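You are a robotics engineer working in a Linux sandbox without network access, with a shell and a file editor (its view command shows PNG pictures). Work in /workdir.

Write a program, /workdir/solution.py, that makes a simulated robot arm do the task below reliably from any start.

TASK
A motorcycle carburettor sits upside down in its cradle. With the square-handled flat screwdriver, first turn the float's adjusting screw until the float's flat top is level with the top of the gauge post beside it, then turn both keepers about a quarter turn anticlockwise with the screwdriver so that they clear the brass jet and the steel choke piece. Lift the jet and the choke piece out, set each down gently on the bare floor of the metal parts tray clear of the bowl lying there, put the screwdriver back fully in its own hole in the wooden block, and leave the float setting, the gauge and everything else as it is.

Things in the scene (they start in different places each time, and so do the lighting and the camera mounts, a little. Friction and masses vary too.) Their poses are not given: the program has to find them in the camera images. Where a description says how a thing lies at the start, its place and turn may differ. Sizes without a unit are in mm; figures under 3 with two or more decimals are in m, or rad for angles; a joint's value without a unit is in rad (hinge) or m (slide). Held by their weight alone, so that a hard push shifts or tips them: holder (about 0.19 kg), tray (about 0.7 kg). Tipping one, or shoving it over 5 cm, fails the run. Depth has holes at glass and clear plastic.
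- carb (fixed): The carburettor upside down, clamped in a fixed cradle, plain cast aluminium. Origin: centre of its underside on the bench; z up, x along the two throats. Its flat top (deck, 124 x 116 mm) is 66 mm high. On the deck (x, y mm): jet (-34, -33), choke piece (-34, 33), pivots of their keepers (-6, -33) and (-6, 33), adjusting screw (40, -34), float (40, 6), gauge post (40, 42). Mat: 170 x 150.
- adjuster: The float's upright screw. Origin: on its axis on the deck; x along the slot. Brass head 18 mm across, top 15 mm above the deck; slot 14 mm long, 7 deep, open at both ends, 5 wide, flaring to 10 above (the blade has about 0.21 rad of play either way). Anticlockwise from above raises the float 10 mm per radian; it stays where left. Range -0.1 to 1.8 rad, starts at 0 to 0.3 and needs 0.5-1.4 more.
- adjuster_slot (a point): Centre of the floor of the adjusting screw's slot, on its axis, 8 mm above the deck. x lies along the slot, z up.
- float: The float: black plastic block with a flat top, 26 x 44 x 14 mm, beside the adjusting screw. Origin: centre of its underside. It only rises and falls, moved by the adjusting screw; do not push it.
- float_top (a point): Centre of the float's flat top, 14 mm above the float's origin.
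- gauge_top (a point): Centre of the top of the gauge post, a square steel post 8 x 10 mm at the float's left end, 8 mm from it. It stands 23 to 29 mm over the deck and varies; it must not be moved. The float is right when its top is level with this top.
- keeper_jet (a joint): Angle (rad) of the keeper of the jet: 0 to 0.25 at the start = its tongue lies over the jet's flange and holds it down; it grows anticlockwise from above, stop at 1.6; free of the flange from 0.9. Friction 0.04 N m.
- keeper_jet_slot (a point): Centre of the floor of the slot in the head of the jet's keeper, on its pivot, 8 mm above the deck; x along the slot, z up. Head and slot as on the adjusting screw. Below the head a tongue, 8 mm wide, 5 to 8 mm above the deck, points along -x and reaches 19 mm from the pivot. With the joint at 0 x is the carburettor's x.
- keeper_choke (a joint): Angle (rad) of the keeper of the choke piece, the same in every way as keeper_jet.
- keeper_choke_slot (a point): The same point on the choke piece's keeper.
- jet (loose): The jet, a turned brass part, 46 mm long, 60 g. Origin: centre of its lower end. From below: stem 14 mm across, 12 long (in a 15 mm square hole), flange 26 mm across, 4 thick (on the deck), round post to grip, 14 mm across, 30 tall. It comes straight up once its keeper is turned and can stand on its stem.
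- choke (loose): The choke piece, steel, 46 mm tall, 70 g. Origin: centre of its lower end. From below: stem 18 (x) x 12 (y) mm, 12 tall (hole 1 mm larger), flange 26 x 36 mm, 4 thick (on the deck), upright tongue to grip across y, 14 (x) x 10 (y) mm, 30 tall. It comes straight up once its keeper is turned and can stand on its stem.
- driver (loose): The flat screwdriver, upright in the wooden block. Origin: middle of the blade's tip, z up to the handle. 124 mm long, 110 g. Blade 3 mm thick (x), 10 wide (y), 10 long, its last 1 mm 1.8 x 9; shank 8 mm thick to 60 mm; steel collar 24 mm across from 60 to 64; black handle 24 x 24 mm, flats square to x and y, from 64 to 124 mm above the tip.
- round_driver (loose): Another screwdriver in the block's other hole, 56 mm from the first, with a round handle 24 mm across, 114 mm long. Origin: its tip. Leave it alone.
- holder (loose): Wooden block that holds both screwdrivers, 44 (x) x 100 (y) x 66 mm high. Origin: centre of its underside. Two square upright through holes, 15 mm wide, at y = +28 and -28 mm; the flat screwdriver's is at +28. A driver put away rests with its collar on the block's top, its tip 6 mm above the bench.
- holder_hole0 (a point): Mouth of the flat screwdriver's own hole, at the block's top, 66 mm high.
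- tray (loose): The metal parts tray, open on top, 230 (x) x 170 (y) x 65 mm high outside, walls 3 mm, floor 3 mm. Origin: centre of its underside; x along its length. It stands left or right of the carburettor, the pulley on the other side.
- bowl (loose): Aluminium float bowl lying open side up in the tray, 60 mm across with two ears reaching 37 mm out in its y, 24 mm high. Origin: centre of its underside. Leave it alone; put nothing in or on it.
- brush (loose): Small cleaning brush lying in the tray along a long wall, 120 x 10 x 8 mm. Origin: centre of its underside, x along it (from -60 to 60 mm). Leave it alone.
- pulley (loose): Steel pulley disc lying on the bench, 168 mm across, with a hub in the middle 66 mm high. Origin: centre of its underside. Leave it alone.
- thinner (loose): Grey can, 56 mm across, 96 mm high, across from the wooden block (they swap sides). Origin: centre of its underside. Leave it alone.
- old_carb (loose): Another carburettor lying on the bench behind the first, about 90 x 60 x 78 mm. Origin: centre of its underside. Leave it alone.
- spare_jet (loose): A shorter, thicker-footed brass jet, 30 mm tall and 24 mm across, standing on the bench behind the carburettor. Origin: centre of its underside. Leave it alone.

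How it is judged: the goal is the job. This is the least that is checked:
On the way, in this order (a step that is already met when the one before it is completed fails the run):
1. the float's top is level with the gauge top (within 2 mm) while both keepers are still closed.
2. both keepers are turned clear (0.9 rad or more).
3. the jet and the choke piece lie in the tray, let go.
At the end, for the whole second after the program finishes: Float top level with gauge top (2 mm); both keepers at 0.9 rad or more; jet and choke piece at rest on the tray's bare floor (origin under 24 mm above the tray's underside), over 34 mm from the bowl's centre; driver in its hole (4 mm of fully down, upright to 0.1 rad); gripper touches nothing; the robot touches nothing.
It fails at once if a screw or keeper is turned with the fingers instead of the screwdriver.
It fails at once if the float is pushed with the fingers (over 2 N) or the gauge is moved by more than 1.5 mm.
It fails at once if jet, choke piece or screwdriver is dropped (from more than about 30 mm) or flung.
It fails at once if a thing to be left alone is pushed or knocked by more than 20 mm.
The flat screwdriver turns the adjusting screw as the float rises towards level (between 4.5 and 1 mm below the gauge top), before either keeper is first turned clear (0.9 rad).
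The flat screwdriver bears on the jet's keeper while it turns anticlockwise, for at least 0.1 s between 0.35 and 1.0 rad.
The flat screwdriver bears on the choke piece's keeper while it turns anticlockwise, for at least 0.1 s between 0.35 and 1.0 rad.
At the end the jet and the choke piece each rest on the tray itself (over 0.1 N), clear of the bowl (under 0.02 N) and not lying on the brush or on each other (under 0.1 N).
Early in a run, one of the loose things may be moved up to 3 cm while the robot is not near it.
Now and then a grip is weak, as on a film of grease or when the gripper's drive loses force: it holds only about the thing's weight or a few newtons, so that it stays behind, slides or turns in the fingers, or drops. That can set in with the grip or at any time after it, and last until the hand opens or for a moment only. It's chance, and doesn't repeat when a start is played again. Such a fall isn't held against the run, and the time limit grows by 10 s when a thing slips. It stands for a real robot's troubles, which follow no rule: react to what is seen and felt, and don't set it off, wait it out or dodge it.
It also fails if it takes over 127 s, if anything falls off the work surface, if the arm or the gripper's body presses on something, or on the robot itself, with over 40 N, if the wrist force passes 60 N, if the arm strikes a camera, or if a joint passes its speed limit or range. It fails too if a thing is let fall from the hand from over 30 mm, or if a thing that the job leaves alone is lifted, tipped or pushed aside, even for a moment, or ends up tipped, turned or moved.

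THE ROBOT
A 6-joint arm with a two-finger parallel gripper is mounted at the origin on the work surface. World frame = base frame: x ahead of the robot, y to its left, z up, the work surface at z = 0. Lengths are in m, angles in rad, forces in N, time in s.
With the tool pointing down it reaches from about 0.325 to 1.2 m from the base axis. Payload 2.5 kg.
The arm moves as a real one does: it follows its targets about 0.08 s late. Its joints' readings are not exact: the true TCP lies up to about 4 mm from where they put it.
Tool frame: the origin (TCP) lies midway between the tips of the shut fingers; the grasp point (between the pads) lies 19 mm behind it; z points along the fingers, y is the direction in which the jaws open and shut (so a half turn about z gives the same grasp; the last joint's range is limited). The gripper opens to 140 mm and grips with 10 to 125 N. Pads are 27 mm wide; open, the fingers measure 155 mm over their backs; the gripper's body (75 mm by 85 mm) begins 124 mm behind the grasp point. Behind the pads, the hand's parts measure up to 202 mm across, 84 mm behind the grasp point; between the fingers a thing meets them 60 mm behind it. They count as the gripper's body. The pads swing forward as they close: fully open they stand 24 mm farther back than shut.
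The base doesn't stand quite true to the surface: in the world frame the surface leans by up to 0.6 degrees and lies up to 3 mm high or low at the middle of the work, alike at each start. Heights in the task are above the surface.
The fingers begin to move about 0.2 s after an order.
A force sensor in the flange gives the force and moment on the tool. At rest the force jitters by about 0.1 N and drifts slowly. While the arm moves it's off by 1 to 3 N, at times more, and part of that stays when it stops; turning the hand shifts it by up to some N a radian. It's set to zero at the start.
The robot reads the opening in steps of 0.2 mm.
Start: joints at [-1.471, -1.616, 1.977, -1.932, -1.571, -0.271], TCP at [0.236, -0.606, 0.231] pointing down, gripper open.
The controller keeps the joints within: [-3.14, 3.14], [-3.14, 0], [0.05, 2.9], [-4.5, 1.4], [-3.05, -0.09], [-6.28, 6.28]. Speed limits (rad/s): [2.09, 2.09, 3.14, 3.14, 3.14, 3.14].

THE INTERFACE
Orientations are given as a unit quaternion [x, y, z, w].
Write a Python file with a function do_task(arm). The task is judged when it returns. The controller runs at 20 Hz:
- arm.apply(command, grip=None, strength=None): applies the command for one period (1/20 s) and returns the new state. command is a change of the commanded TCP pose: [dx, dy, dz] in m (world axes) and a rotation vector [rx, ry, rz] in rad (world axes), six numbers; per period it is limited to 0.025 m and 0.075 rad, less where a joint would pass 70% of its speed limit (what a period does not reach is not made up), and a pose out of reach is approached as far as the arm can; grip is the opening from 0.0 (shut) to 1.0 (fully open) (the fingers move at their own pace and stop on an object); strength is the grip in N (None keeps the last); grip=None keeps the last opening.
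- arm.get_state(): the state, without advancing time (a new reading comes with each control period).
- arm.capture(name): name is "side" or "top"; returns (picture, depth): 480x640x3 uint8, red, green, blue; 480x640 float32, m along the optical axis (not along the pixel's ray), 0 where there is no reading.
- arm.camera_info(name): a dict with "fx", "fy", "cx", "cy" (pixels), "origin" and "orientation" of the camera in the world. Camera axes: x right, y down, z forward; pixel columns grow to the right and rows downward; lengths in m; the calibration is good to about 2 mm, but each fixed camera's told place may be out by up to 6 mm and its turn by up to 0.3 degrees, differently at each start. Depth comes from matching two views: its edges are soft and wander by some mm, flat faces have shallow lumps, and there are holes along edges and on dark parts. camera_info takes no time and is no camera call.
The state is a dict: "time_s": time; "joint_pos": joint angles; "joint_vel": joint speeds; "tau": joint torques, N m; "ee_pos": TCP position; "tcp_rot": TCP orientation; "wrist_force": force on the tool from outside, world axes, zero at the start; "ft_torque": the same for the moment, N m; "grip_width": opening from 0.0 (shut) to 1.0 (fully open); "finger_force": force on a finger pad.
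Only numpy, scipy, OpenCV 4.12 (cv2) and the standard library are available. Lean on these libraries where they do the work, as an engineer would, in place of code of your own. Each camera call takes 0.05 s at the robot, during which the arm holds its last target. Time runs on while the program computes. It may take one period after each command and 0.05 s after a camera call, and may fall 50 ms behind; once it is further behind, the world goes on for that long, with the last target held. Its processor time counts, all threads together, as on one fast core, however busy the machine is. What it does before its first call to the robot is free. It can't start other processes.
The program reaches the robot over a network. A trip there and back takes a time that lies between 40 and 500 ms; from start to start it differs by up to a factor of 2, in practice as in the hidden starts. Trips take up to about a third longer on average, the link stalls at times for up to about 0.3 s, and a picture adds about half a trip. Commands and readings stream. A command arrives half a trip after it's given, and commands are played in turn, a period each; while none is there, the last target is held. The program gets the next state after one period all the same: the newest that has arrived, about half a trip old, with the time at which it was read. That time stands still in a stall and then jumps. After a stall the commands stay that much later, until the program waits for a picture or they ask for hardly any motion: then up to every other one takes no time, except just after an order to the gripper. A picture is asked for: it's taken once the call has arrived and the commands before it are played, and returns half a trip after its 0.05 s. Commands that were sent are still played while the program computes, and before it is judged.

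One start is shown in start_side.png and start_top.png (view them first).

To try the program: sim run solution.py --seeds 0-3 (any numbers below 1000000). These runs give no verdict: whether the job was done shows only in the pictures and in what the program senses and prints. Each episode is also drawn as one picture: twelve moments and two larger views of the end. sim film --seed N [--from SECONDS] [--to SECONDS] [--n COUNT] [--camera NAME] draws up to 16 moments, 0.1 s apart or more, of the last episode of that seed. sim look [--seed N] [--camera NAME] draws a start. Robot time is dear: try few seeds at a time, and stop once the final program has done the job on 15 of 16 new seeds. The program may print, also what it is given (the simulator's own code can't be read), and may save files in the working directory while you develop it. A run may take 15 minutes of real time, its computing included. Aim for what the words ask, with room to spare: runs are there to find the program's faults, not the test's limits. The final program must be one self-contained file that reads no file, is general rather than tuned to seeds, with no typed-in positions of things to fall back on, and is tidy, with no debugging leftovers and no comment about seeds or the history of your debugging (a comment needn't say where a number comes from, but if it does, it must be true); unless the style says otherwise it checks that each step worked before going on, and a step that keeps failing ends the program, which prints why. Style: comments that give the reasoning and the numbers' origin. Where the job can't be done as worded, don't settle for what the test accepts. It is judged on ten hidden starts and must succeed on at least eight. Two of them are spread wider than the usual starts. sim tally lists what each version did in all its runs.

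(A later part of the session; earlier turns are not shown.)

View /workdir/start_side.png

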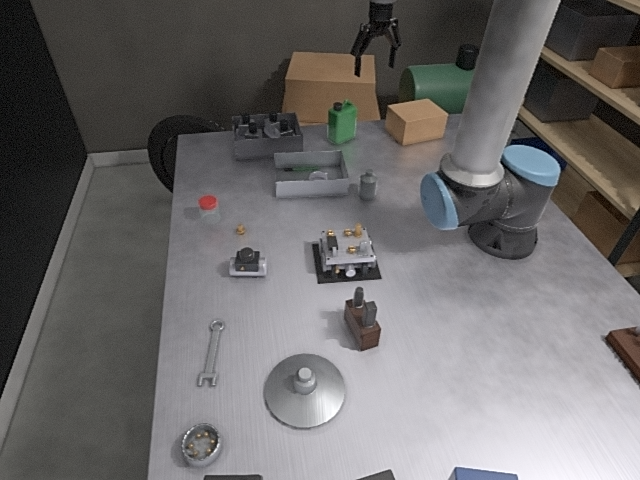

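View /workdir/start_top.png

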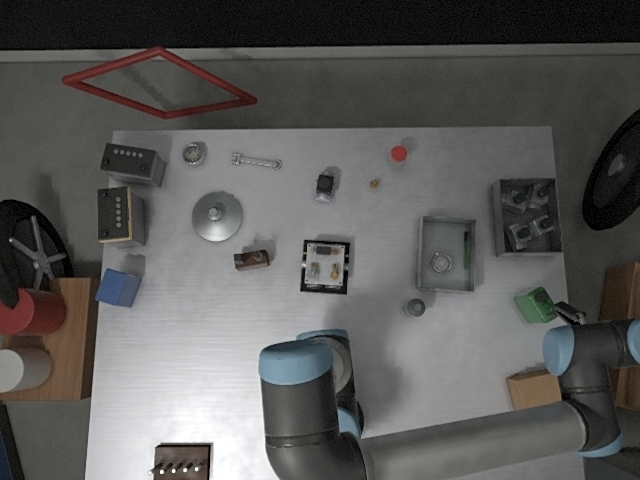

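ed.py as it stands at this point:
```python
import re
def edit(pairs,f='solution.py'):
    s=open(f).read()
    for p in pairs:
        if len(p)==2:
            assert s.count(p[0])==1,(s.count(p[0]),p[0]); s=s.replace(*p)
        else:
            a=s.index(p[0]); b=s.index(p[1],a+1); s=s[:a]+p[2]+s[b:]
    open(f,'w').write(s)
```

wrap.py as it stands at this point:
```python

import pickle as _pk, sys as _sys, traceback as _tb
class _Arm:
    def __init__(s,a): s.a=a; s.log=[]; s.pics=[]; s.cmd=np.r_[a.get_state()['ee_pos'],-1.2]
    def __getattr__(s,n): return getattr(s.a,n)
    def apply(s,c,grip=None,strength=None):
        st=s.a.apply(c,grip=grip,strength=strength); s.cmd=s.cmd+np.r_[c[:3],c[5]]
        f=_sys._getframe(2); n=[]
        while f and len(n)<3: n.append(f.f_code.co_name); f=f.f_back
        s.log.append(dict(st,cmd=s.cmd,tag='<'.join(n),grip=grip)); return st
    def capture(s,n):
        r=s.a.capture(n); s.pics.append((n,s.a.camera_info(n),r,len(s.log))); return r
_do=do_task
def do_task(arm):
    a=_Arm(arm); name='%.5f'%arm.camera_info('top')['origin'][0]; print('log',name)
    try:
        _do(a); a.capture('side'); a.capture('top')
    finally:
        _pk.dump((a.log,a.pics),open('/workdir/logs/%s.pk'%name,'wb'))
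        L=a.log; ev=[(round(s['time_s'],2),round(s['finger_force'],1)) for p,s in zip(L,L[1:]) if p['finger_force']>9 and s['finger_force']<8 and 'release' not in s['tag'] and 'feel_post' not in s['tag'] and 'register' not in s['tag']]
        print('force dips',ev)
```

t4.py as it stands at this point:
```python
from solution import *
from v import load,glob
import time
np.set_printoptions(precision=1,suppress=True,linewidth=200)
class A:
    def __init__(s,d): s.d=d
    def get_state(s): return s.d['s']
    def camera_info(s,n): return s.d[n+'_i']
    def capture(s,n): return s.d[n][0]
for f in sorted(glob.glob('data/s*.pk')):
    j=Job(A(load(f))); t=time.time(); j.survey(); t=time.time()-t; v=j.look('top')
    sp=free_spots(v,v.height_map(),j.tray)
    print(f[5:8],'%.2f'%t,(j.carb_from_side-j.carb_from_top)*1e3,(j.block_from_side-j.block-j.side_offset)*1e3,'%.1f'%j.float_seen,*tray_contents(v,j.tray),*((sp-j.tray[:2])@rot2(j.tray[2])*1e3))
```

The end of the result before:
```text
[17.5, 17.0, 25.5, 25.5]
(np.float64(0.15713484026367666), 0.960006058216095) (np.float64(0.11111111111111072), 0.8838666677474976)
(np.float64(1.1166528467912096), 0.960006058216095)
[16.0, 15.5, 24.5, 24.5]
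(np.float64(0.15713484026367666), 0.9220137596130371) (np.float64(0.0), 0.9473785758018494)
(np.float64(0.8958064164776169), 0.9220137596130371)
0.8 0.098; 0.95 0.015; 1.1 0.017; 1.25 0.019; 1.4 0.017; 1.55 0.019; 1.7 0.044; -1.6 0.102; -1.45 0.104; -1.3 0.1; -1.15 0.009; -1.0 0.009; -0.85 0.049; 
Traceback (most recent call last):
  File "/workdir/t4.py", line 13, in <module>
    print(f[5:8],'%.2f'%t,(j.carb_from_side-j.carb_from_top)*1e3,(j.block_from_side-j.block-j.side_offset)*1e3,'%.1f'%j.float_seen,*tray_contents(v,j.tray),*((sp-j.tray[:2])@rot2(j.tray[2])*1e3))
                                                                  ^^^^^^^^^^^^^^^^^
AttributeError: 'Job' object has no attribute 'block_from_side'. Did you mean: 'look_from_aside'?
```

```bash
cd /workdir; sed -i 's/(j.block_from_side-j.block-j.side_offset)\*1e3,//' t4.py; python3 t4.py | sed -E 's/^[^]]*\] ([0-9.]+) .*/\1/' | tr '\n' ' '
python3 - <<'E'
from ed import edit
edit([("_do=do_task\n","""_do=do_task
_run=Job.run
def _run2(self):
    try: _run(self)
    except Dropped:
        _tb.print_exc(limit=3,file=_sys.stdout); self.hand.wait(.5); self.look_from_aside(-1); self.hand.move([.2355,-.6058],.2312,-1.2); raise
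Job.run=_run2
""")],'wrap.py')
E
cat solution.py truth.py wrap.py > dev.py; sim run dev.py --seeds 2-5 | sed -E 's/([0-9]\.[0-9]{2})[0-9]{6,}/\1/g; s/ +/ /g'
```

```text
17.5 16.0 15.0 15.5 16.5 17.5 15.0 17.0 14.5 16.5 14.0 14.5 15.0 16.5 18.0 17.5 35.5 16.5 14.5 16.5 seed 2: ran (95.0 s, 0.56 s of it while the program computed)
 peaks (forces smoothed over 0.04 s; joint_speed as a share of its limit): {'wrist_N': 37.28, 'joint_speed': 0.62}
 printed:
 log 0.23977
 6.6 s jet felt [ 0.3 -2.6] mm from where it was seen
 10.2 s jet felt [-9.7 -1. ] mm from where it was seen
 11.7 s block shift 0.35 px, match 0.95
 16.7 s screwdriver taken
 22.1 s deck -1.07 peak 11.1
 26.2 s gauge felt 27.0 mm over the deck, peak 6.7
 30.0 s floor -0.07 peak 13.5 moved [ 0. -1.1]
 33.6 s torque 0.020 at [ 39.7 -35. ]
 35.0 s float seen to rise 12.5 mm from 15.0; expected 10.5
 39.8 s TRUTH float 26.71 peak 4.0
 43.5 s floor 0.05 peak 14.6 moved [-0.1 -0.3]
 47.6 s torque 0.031 at [ -6.6 -33.8]
 47.6 s jet's keeper turned clear
 52.2 s floor -0.03 peak 13.9 moved [ 0.1 -0.9]
 56.2 s torque 0.041 at [-6.3 31.8]
 56.2 s choke piece's keeper turned clear
 58.0 s block shift 0.11 px, match 0.98
 63.8 s home 1.09 peak 19.2 moved [-0. 0.]
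 65.0 s screwdriver put back
 78.2 s tray -0.27 peak 13.0
 79.8 s jet set down
 90.4 s tray -0.45 peak 12.8
 92.0 s choke piece set down
 force dips []
seed 3: stopped at 43.02 s: the program stopped with an error, or used up its computing time (43.02 s, 0.3 s of it while the program computed)
 peaks (forces smoothed over 0.04 s; joint_speed as a share of its limit): {'wrist_N': 12.14, 'joint_speed': 0.43}
 printed:
 Traceback (most recent call last):
 File "/workdir/dev.py", line 923, in do_task
 _do(a); a.capture('side'); a.capture('top')
 ~~~^^^
 File "/workdir/dev.py", line 884, in do_task
 job.run()
 ~~~~~~~^^
 File "/workdir/dev.py", line 916, in _run2
 try: _run(self)
 ~~~~^^^^^^
 File "/workdir/dev.py", line 869, in run
 self.open_keeper("jet's keeper", JET_KEEPER)
 ~~~~~~~~~~~~~~~~^^^^^^^^^^^^^^^^^^^^^^^^^^^^
 File "/workdir/dev.py", line 892, in _ok
 self.say(f'TRUTH float {(c-self.tip_z(xy,DECK))/MM:.2f} peak {p:.1f}')
 ~^~~~~~~~~~~~~~~~~~~~
 TypeError: unsupported operand type(s) for -: 'NoneType' and 'float'
 log 0.25280
 6.2 s jet felt [-0. -0.] mm from where it was seen
 10.1 s jet felt [-0. 0.] mm from where it was seen
 11.8 s block shift 0.16 px, match 0.95
 16.6 s screwdriver taken
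 21.8 s deck -1.48 peak 8.6
 26.4 s gauge felt 25.8 mm over the deck, peak 4.5
 30.1 s floor -0.40 peak 10.6 moved [-0.1 0. ]
 33.4 s torque 0.028 at [ 45.8 -34.5]
 34.7 s float seen to rise 1.0 mm from 15.5; expected 9.3
 force dips []
seed 4: ran (101.37 s, 0.49 s of it while the program computed)
 peaks (forces smoothed over 0.04 s; joint_speed as a share of its limit): {'wrist_N': 22.73, 'joint_speed': 0.51}
 printed:
 log 0.22939
 7.2 s jet felt [0.1 0.7] mm from where it was seen
 11.3 s jet felt [ 0.6 -0.1] mm from where it was seen
 13.6 s block shift 0.16 px, match 0.87
 18.9 s screwdriver taken
 24.7 s deck -0.13 peak 11.5
 28.7 s gauge felt 27.4 mm over the deck, peak 5.9
 32.6 s floor 0.06 peak 12.5 moved [-0.1 0. ]
 36.3 s torque 0.042 at [ 39.5 -35. ]
 37.7 s float seen to rise 10.5 mm from 16.5; expected 10.9
 43.4 s TRUTH float 26.20 peak 4.3
 47.3 s floor -0.08 peak 12.7 moved [-0.2 0.5]
 51.3 s torque 0.017 at [-12.2 -33.6]
 51.3 s jet's keeper turned clear
 56.0 s floor -0.21 peak 11.9 moved [-0.1 0. ]
 60.1 s torque 0.030 at [-14.2 33.5]
 60.1 s choke piece's keeper turned clear
 62.8 s block shift 0.16 px, match 0.89
 66.6 s home 59.06 peak 8.6 moved [0. 0.]
 71.6 s home 0.48 peak 16.6 moved [-0. -0.]
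 72.9 s screwdriver put back
 86.9 s tray -0.36 peak 16.0
 88.5 s jet set down
 Traceback (most recent call last):
 File "/workdir/dev.py", line 916, in _run2
 try: _run(self)
 ~~~~^^^^^^
 File "/workdir/dev.py", line 877, in run
 self.move_part("choke piece", CHOKE, 10, spots[1], self.tray[2])
 ~~~~~~~~~~~~~~^^^^^^^^^^^^^^^^^^^^^^^^^^^^^^^^^^^^^^^^^^^^^^^^^^
 File "/workdir/dev.py", line 852, in move_part
 hand.move(goal, yaw=goal_yaw)
 ~~~~~~~~~^^^^^^^^^^^^^^^^^^^^
 program.Dropped
 98.7 s stopped: Dropped()
 force dips [(93.66, 0.2)]
seed 5: ran (91.31 s, 0.55 s of it while the program computed)
 peaks (forces smoothed over 0.04 s; joint_speed as a share of its limit): {'wrist_N': 32.16, 'joint_speed': 0.48}
 printed:
 log 0.23826
 5.9 s jet felt [-0.1 -0.7] mm from where it was seen
 9.6 s jet felt [-0.7 0.1] mm from where it was seen
 12.0 s block shift 0.22 px, match 0.87
 16.7 s screwdriver taken
 21.5 s deck 0.20 peak 9.5
 27.5 s gauge felt 23.5 mm over the deck, peak 5.1
 31.1 s floor 0.03 peak 10.6 moved [-0.1 -0.5]
 34.1 s torque 0.015 at [ 39.8 -34.4]
 35.3 s float seen to rise 6.0 mm from 17.5; expected 7.0
 40.0 s TRUTH float 22.59 peak 3.6
 43.4 s floor -0.05 peak 10.9 moved [-0.3 -0.3]
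 47.2 s torque 0.027 at [ -6.7 -33.4]
 47.2 s jet's keeper turned clear
 51.4 s floor -0.11 peak 9.5 moved [-0.1 -0. ]
 55.2 s torque 0.038 at [-6.5 32.4]
 55.2 s choke piece's keeper turned clear
 57.5 s block shift 0.11 px, match 0.81
 63.0 s home -0.09 peak 10.5 moved [0. 0.]
 64.2 s screwdriver put back
 77.0 s tray 0.58 peak 8.6
 78.5 s jet set down
 87.3 s tray 5.09 peak 32.7
 88.7 s choke piece set down
 force dips [(83.34, 7.2)]
seed 2 drawn, picture: /workdir/pics/film_30_2.png
seed 3 drawn, picture: /workdir/pics/film_30_3.png
seed 4 drawn, picture: /workdir/pics/film_30_4.png
seed 5 drawn, picture: /workdir/pics/film_30_5.png
4 run
```

```bash
cd /workdir; cat > tt.py <<'E'
import pickle,sys,numpy as np
from scipy.spatial.transform import Rotation as R
L,P=pickle.load(open('logs/%s.pk'%sys.argv[1],'rb')); a,b,st=float(sys.argv[2]),float(sys.argv[3]),int(sys.argv[4]); last=None
S=[s for s in L if a<=s['time_s']<=b]; p0=S[0]['cmd'][:2]
for s in S[::st]:
    m=R.from_quat(s['tcp_rot']).as_matrix(); t=s['ft_torque']
    print('%.2f c%.1f,%.1f m%.1f,%.1f,%.1f y%.2f fz%.1f F%.1f,%.1f t%.0f w%.1f f%.1f'%(s['time_s'],*(s['cmd'][:2]-p0)*1e3,*(s['ee_pos'][:2]-p0)*1e3,s['ee_pos'][2]*1e3,np.arctan2(m[1,0],m[0,0]),s['wrist_force'][2],-t[1]/.43,t[0]/.43,t[2]*1e3,s['grip_width']*140,s['finger_force']),s['tag'][:18] if s['tag']!=last else ''); last=s['tag']
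E
python3 tt.py 0.25280 5.3 6.3 2;  python3 tt.py 0.25280 29 33.5 3; python3 tt.py 0.22939 55.5 60 3; python3 tr.py 0.22939 93.4 94.3 2;python3 tr.py 0.23826 83.2 83.6 1; python3 - <<'E'
import pickle,numpy as np
for n in ('0.23977','0.23826'):
    L,P=pickle.load(open('/workdir/logs/%s.pk'%n,'rb'))
    F=np.array([np.linalg.norm(s['wrist_force']) for s in L])
    print([(round(L[i]['time_s'],1),L[i]['tag'][:25],round(F[i])) for i in range(5,len(F)-5) if F[i]>17 and F[i]==F[i-5:i+5].max()])
E
```

```text
5.33 c0.0,0.0 m-0.0,0.0,91.8 y-0.21 fz0.0 F-0.0,0.0 t-10 w34.3 f0.0 feel_post<register
5.43 c0.0,0.0 m-0.0,-0.0,91.8 y-0.21 fz0.0 F-0.1,-0.0 t-19 w30.3 f0.0 
5.53 c0.0,0.0 m-0.0,0.0,91.8 y-0.21 fz-0.0 F-0.1,0.0 t6 w26.7 f0.0 
5.62 c0.0,0.0 m-0.0,-0.0,91.8 y-0.21 fz-0.1 F-0.1,0.0 t-15 w22.5 f0.0 
5.73 c0.0,0.0 m-0.0,-0.0,91.8 y-0.21 fz0.2 F-0.1,0.0 t-5 w18.3 f0.0 
5.83 c0.0,0.0 m-0.0,0.0,91.8 y-0.21 fz-0.0 F-0.1,0.0 t4 w14.4 f0.0 
5.92 c0.0,0.0 m0.0,-0.0,91.8 y-0.21 fz0.7 F-0.2,0.0 t9 w12.6 f11.7 
6.03 c0.0,0.0 m0.0,-0.0,91.8 y-0.21 fz0.8 F-0.2,0.0 t-18 w12.6 f11.7 wait<feel_post<reg
6.12 c0.0,0.0 m0.0,-0.0,91.8 y-0.21 fz0.7 F-0.2,-0.0 t-4 w12.6 f11.7 
6.23 c0.0,0.0 m0.1,-0.0,91.8 y-0.21 fz0.7 F-0.2,0.0 t3 w12.6 f11.7 
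29.02 c0.0,0.0 m-0.1,0.0,149.4 y-0.06 fz-1.4 F-0.0,-0.1 t-2 w23.9 f12.5 touch<seat_blade<<
29.16 c0.0,0.0 m-0.1,0.0,149.0 y-0.06 fz-1.6 F-0.1,0.0 t-10 w23.9 f12.5 
29.32 c0.0,0.0 m-0.1,0.0,148.5 y-0.06 fz-1.3 F-0.1,-0.0 t-6 w23.9 f12.5 
29.46 c0.0,0.0 m-0.1,0.0,148.1 y-0.06 fz-1.0 F-0.0,0.0 t-7 w23.9 f12.5 
29.62 c0.0,0.0 m-0.0,0.0,147.6 y-0.06 fz1.0 F-0.5,0.2 t-9 w23.9 f12.7 
29.77 c-0.1,0.0 m0.2,-0.1,147.5 y-0.06 fz5.4 F-1.3,0.5 t-4 w23.9 f13.1 back_off<touch<sea
29.90 c-0.1,0.0 m0.4,-0.1,147.3 y-0.06 fz8.6 F-1.8,0.7 t4 w23.9 f13.4 
30.07 c-0.1,0.0 m-0.0,0.0,147.9 y-0.06 fz-0.7 F-0.1,-0.0 t-25 w23.9 f12.5 
30.22 c-0.1,0.0 m-0.2,0.1,148.1 y-0.06 fz-0.9 F-0.1,-0.0 t22 w23.9 f12.5 turn_blade<set_flo
30.37 c-0.1,0.0 m-0.2,0.1,148.1 y-0.06 fz-1.0 F-0.0,0.0 t5 w23.9 f12.5 
30.52 c-0.1,0.0 m-0.2,0.1,148.1 y0.03 fz-2.0 F-0.0,-0.2 t-12 w23.9 f12.5 
30.67 c-0.1,-0.4 m-0.1,-0.1,148.2 y0.16 fz-1.3 F0.6,-2.8 t-21 w23.9 f12.4 
30.82 c0.3,-1.3 m0.0,-0.4,148.3 y0.30 fz-1.5 F1.7,-4.9 t-48 w23.9 f11.7 
30.98 c0.8,-2.2 m0.2,-0.8,148.4 y0.44 fz-1.6 F2.8,-4.2 t-38 w23.6 f11.9 
31.12 c1.3,-2.3 m0.5,-1.4,148.4 y0.56 fz-1.9 F3.0,-1.2 t-46 w23.6 f12.5 
31.27 c1.7,-2.0 m1.0,-2.1,148.3 y0.71 fz-2.6 F3.2,0.0 t-40 w23.6 f12.5 
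31.43 c2.5,-2.2 m1.6,-2.2,148.4 y0.84 fz-2.3 F4.1,0.1 t-42 w23.6 f12.3 
31.57 c3.4,-2.2 m2.3,-2.1,148.5 y0.98 fz-1.8 F5.6,-0.1 t-65 w23.6 f12.1 
31.72 c4.4,-2.1 m3.0,-2.2,148.6 y1.10 fz-1.6 F5.9,0.7 t-50 w23.6 f12.2 
31.86 c5.3,-1.9 m3.9,-2.2,148.6 y1.20 fz-1.9 F5.0,1.1 t-19 w23.6 f12.2 
32.01 c5.5,-1.7 m4.6,-2.0,148.4 y1.21 fz-1.1 F2.0,1.4 t7 w23.6 f12.7 
32.17 c5.5,-1.7 m5.3,-1.8,148.2 y1.21 fz-1.5 F0.4,1.0 t8 w23.6 f12.9 move<turn_blade<se
32.33 c5.5,-1.7 m5.5,-1.7,148.2 y1.21 fz-1.9 F0.2,0.4 t1 w23.6 f12.9 
32.48 c5.5,-1.7 m5.5,-1.6,148.1 y1.15 fz-1.2 F0.1,0.6 t1 w23.6 f12.9 
32.62 c5.5,-1.7 m5.4,-1.6,148.1 y1.02 fz-1.4 F0.2,0.9 t20 w23.6 f12.9 move<firm<turn_bla
32.77 c5.5,-1.7 m5.5,-1.6,148.1 y0.90 fz-1.1 F0.6,1.1 t3 w23.6 f12.9 wait<firm<turn_bla
32.92 c5.5,-1.7 m5.6,-1.6,147.8 y0.87 fz-0.6 F0.8,1.0 t5 w23.6 f12.9 firm<turn_blade<se
33.07 c5.5,-1.7 m5.8,-1.7,147.3 y0.87 fz5.1 F-0.5,1.5 t4 w23.6 f13.7 
33.22 c5.5,-1.7 m5.6,-1.6,148.1 y0.87 fz-1.9 F0.8,0.9 t1 w23.6 f12.9 
33.38 c5.5,-1.7 m5.5,-1.6,148.2 y0.87 fz-1.7 F0.9,0.9 t10 w23.6 f12.9 mean<turn_blade<se
33.50 c5.5,-1.7 m5.5,-1.6,148.2 y0.87 fz-1.6 F1.0,0.8 t17 w23.6 f12.9 move<hover<set_flo
55.51 c0.0,0.0 m0.2,-0.0,146.5 y-0.04 fz3.0 F-0.4,-0.1 t21 w23.9 f13.5 touch<seat_blade<<
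55.62 c-0.0,-0.0 m0.4,-0.0,146.4 y-0.04 fz6.1 F-0.9,0.0 t26 w23.9 f13.9 back_off<touch<sea
55.81 c-0.0,-0.0 m0.7,-0.0,146.2 y-0.04 fz10.6 F-1.7,0.2 t20 w23.9 f14.4 
55.96 c-0.0,-0.0 m0.6,-0.0,146.3 y-0.04 fz9.4 F-1.2,0.1 t23 w23.9 f14.4 
56.11 c-0.0,-0.0 m0.0,-0.0,147.1 y-0.04 fz-0.8 F0.2,-0.1 t27 w23.9 f13.2 turn_blade<open_ke
56.26 c-0.0,-0.0 m-0.1,-0.0,147.1 y-0.04 fz-1.1 F0.2,-0.1 t16 w23.9 f13.2 
56.41 c-0.0,-0.0 m-0.1,0.0,147.1 y-0.04 fz-1.1 F0.3,-0.1 t44 w23.9 f13.2 
56.56 c-0.0,-0.0 m-0.1,-0.0,147.1 y0.02 fz-0.6 F0.3,-0.1 t42 w23.9 f13.2 
56.71 c-0.0,-0.0 m-0.1,-0.0,147.1 y0.15 fz-1.2 F0.3,-0.0 t22 w23.9 f13.2 
56.85 c-0.0,-0.0 m-0.1,-0.0,147.1 y0.28 fz-1.4 F0.1,0.4 t41 w23.9 f13.1 
57.00 c-0.3,0.4 m-0.2,0.2,147.0 y0.41 fz-0.4 F-1.1,2.6 t29 w23.9 f12.6 
57.16 c-0.9,1.3 m-0.5,0.4,146.9 y0.55 fz0.8 F-2.8,4.7 t25 w23.6 f12.2 
57.31 c-1.6,2.0 m-0.6,0.5,146.8 y0.69 fz0.6 F-3.7,4.3 t20 w23.6 f12.2 
57.45 c-2.2,2.1 m-0.9,0.8,146.8 y0.82 fz0.2 F-4.3,3.4 t28 w23.6 f12.3 
57.58 c-2.8,2.2 m-1.5,1.5,146.7 y0.94 fz0.2 F-4.0,1.9 t42 w23.9 f12.5 
57.76 c-3.3,2.2 m-2.3,2.1,146.8 y1.09 fz0.2 F-4.1,0.1 t46 w23.9 f12.6 
57.90 c-4.1,2.2 m-2.9,2.2,146.7 y1.22 fz1.3 F-5.4,0.2 t23 w23.9 f12.4 
58.06 c-5.2,2.3 m-3.6,2.3,146.7 y1.36 fz3.5 F-7.1,0.3 t36 w23.9 f12.7 
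58.20 c-6.5,2.4 m-4.2,2.2,146.7 y1.49 fz4.0 F-7.9,-0.1 t14 w23.9 f13.6 
58.33 c-7.4,2.1 m-4.9,2.2,146.7 y1.61 fz3.5 F-8.2,-1.0 t14 w23.9 f13.8 
58.50 c-8.1,1.8 m-6.0,2.2,146.7 y1.68 fz0.4 F-4.0,-1.2 t39 w23.9 f12.3 
58.66 c-7.9,1.8 m-6.7,2.3,147.0 y1.68 fz-0.9 F0.5,-0.4 t62 w23.9 f13.1 move<turn_blade<op
58.81 c-7.9,1.8 m-7.5,2.1,147.1 y1.68 fz-0.3 F0.4,0.2 t63 w23.9 f13.1 
58.96 c-7.9,1.8 m-8.1,1.8,147.1 y1.68 fz-0.6 F0.4,0.2 t85 w23.9 f13.1 
59.11 c-7.9,1.8 m-8.0,1.8,147.1 y1.65 fz-0.8 F0.4,0.2 t93 w23.9 f13.1 
59.26 c-7.9,1.8 m-8.0,1.8,147.1 y1.52 fz-0.6 F0.5,0.2 t84 w23.9 f13.1 move<firm<turn_bla
59.40 c-7.9,1.8 m-8.0,1.8,147.1 y1.40 fz-1.2 F0.4,0.1 t52 w23.9 f13.1 firm<turn_blade<op
59.56 c-7.9,1.8 m-8.0,1.8,146.9 y1.34 fz-1.2 F0.4,0.2 t75 w23.9 f13.1 
59.70 c-7.9,1.8 m-7.7,1.8,146.4 y1.34 fz6.7 F-1.0,0.3 t83 w23.9 f13.7 
59.87 c-7.9,1.8 m-7.9,1.8,147.0 y1.34 fz-1.3 F0.4,0.1 t60 w23.9 f13.1 
59.99 c-7.9,1.8 m-8.0,1.8,147.1 y1.34 fz-1.1 F0.4,0.1 t67 w23.9 f13.1 mean<turn_blade<op
93.40 z145.4/88.9 y-0.16 fz-21.9 t-0.16,-1.25,-0.004 w9.1 f11.5 move<move_part<run
93.51 z164.1/94.1 y-0.16 fz-21.4 t-0.44,-0.98,-0.003 w9.1 f11.4 
93.61 z172.1/99.7 y-0.16 fz-22.7 t-0.65,-0.79,-0.008 w8.8 f11.4 
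93.69 z172.1/111.2 y-0.16 fz-1.8 t-0.03,-0.14,0.047 w0.7 f0.0 
93.80 z172.1/134.2 y-0.16 fz0.1 t-0.03,-0.12,0.030 w0.0 f0.0 wait<_run2<do_task
93.91 z172.1/156.5 y-0.16 fz1.8 t-0.05,-0.09,0.027 w0.0 f0.0 
93.99 z172.1/167.9 y-0.16 fz1.1 t-0.06,-0.08,0.035 w0.0 f0.0 
94.11 z172.1/172.3 y-0.16 fz0.5 t0.06,-0.01,0.000 w0.0 f0.0 
94.19 z172.1/172.2 y-0.16 fz0.0 t0.03,-0.01,0.031 w0.0 f0.0 
83.24 z135.0/96.3 y-0.21 fz-0.6 t-0.16,0.07,0.090 w9.3 f12.5 move<move_part<run
83.29 z145.7/98.6 y-0.21 fz-1.9 t-0.13,0.11,0.087 w9.3 f12.5 
83.34 z156.4/102.4 y-0.21 fz-2.7 t-0.11,0.15,0.121 w9.5 f7.2 
83.38 z164.4/106.3 y-0.21 fz-2.4 t-0.12,0.10,0.102 w9.7 f6.2 
83.43 z169.8/115.7 y-0.21 fz-1.9 t-0.12,0.11,0.098 w9.1 f15.6 
83.49 z172.5/127.5 y-0.21 fz-1.4 t-0.09,0.07,0.081 w9.1 f15.6 
83.53 z172.5/136.3 y-0.21 fz-0.7 t-0.13,0.06,0.105 w9.1 f15.6 
83.58 z172.5/147.0 y-0.21 fz0.2 t-0.10,0.06,0.075 w9.1 f15.6 
[(10.2, 'wait<feel_post<register', 39), (63.6, 'back_off<touch<return_dri', 19)]
[(87.1, 'back_off<touch<move_part', 33)]
```

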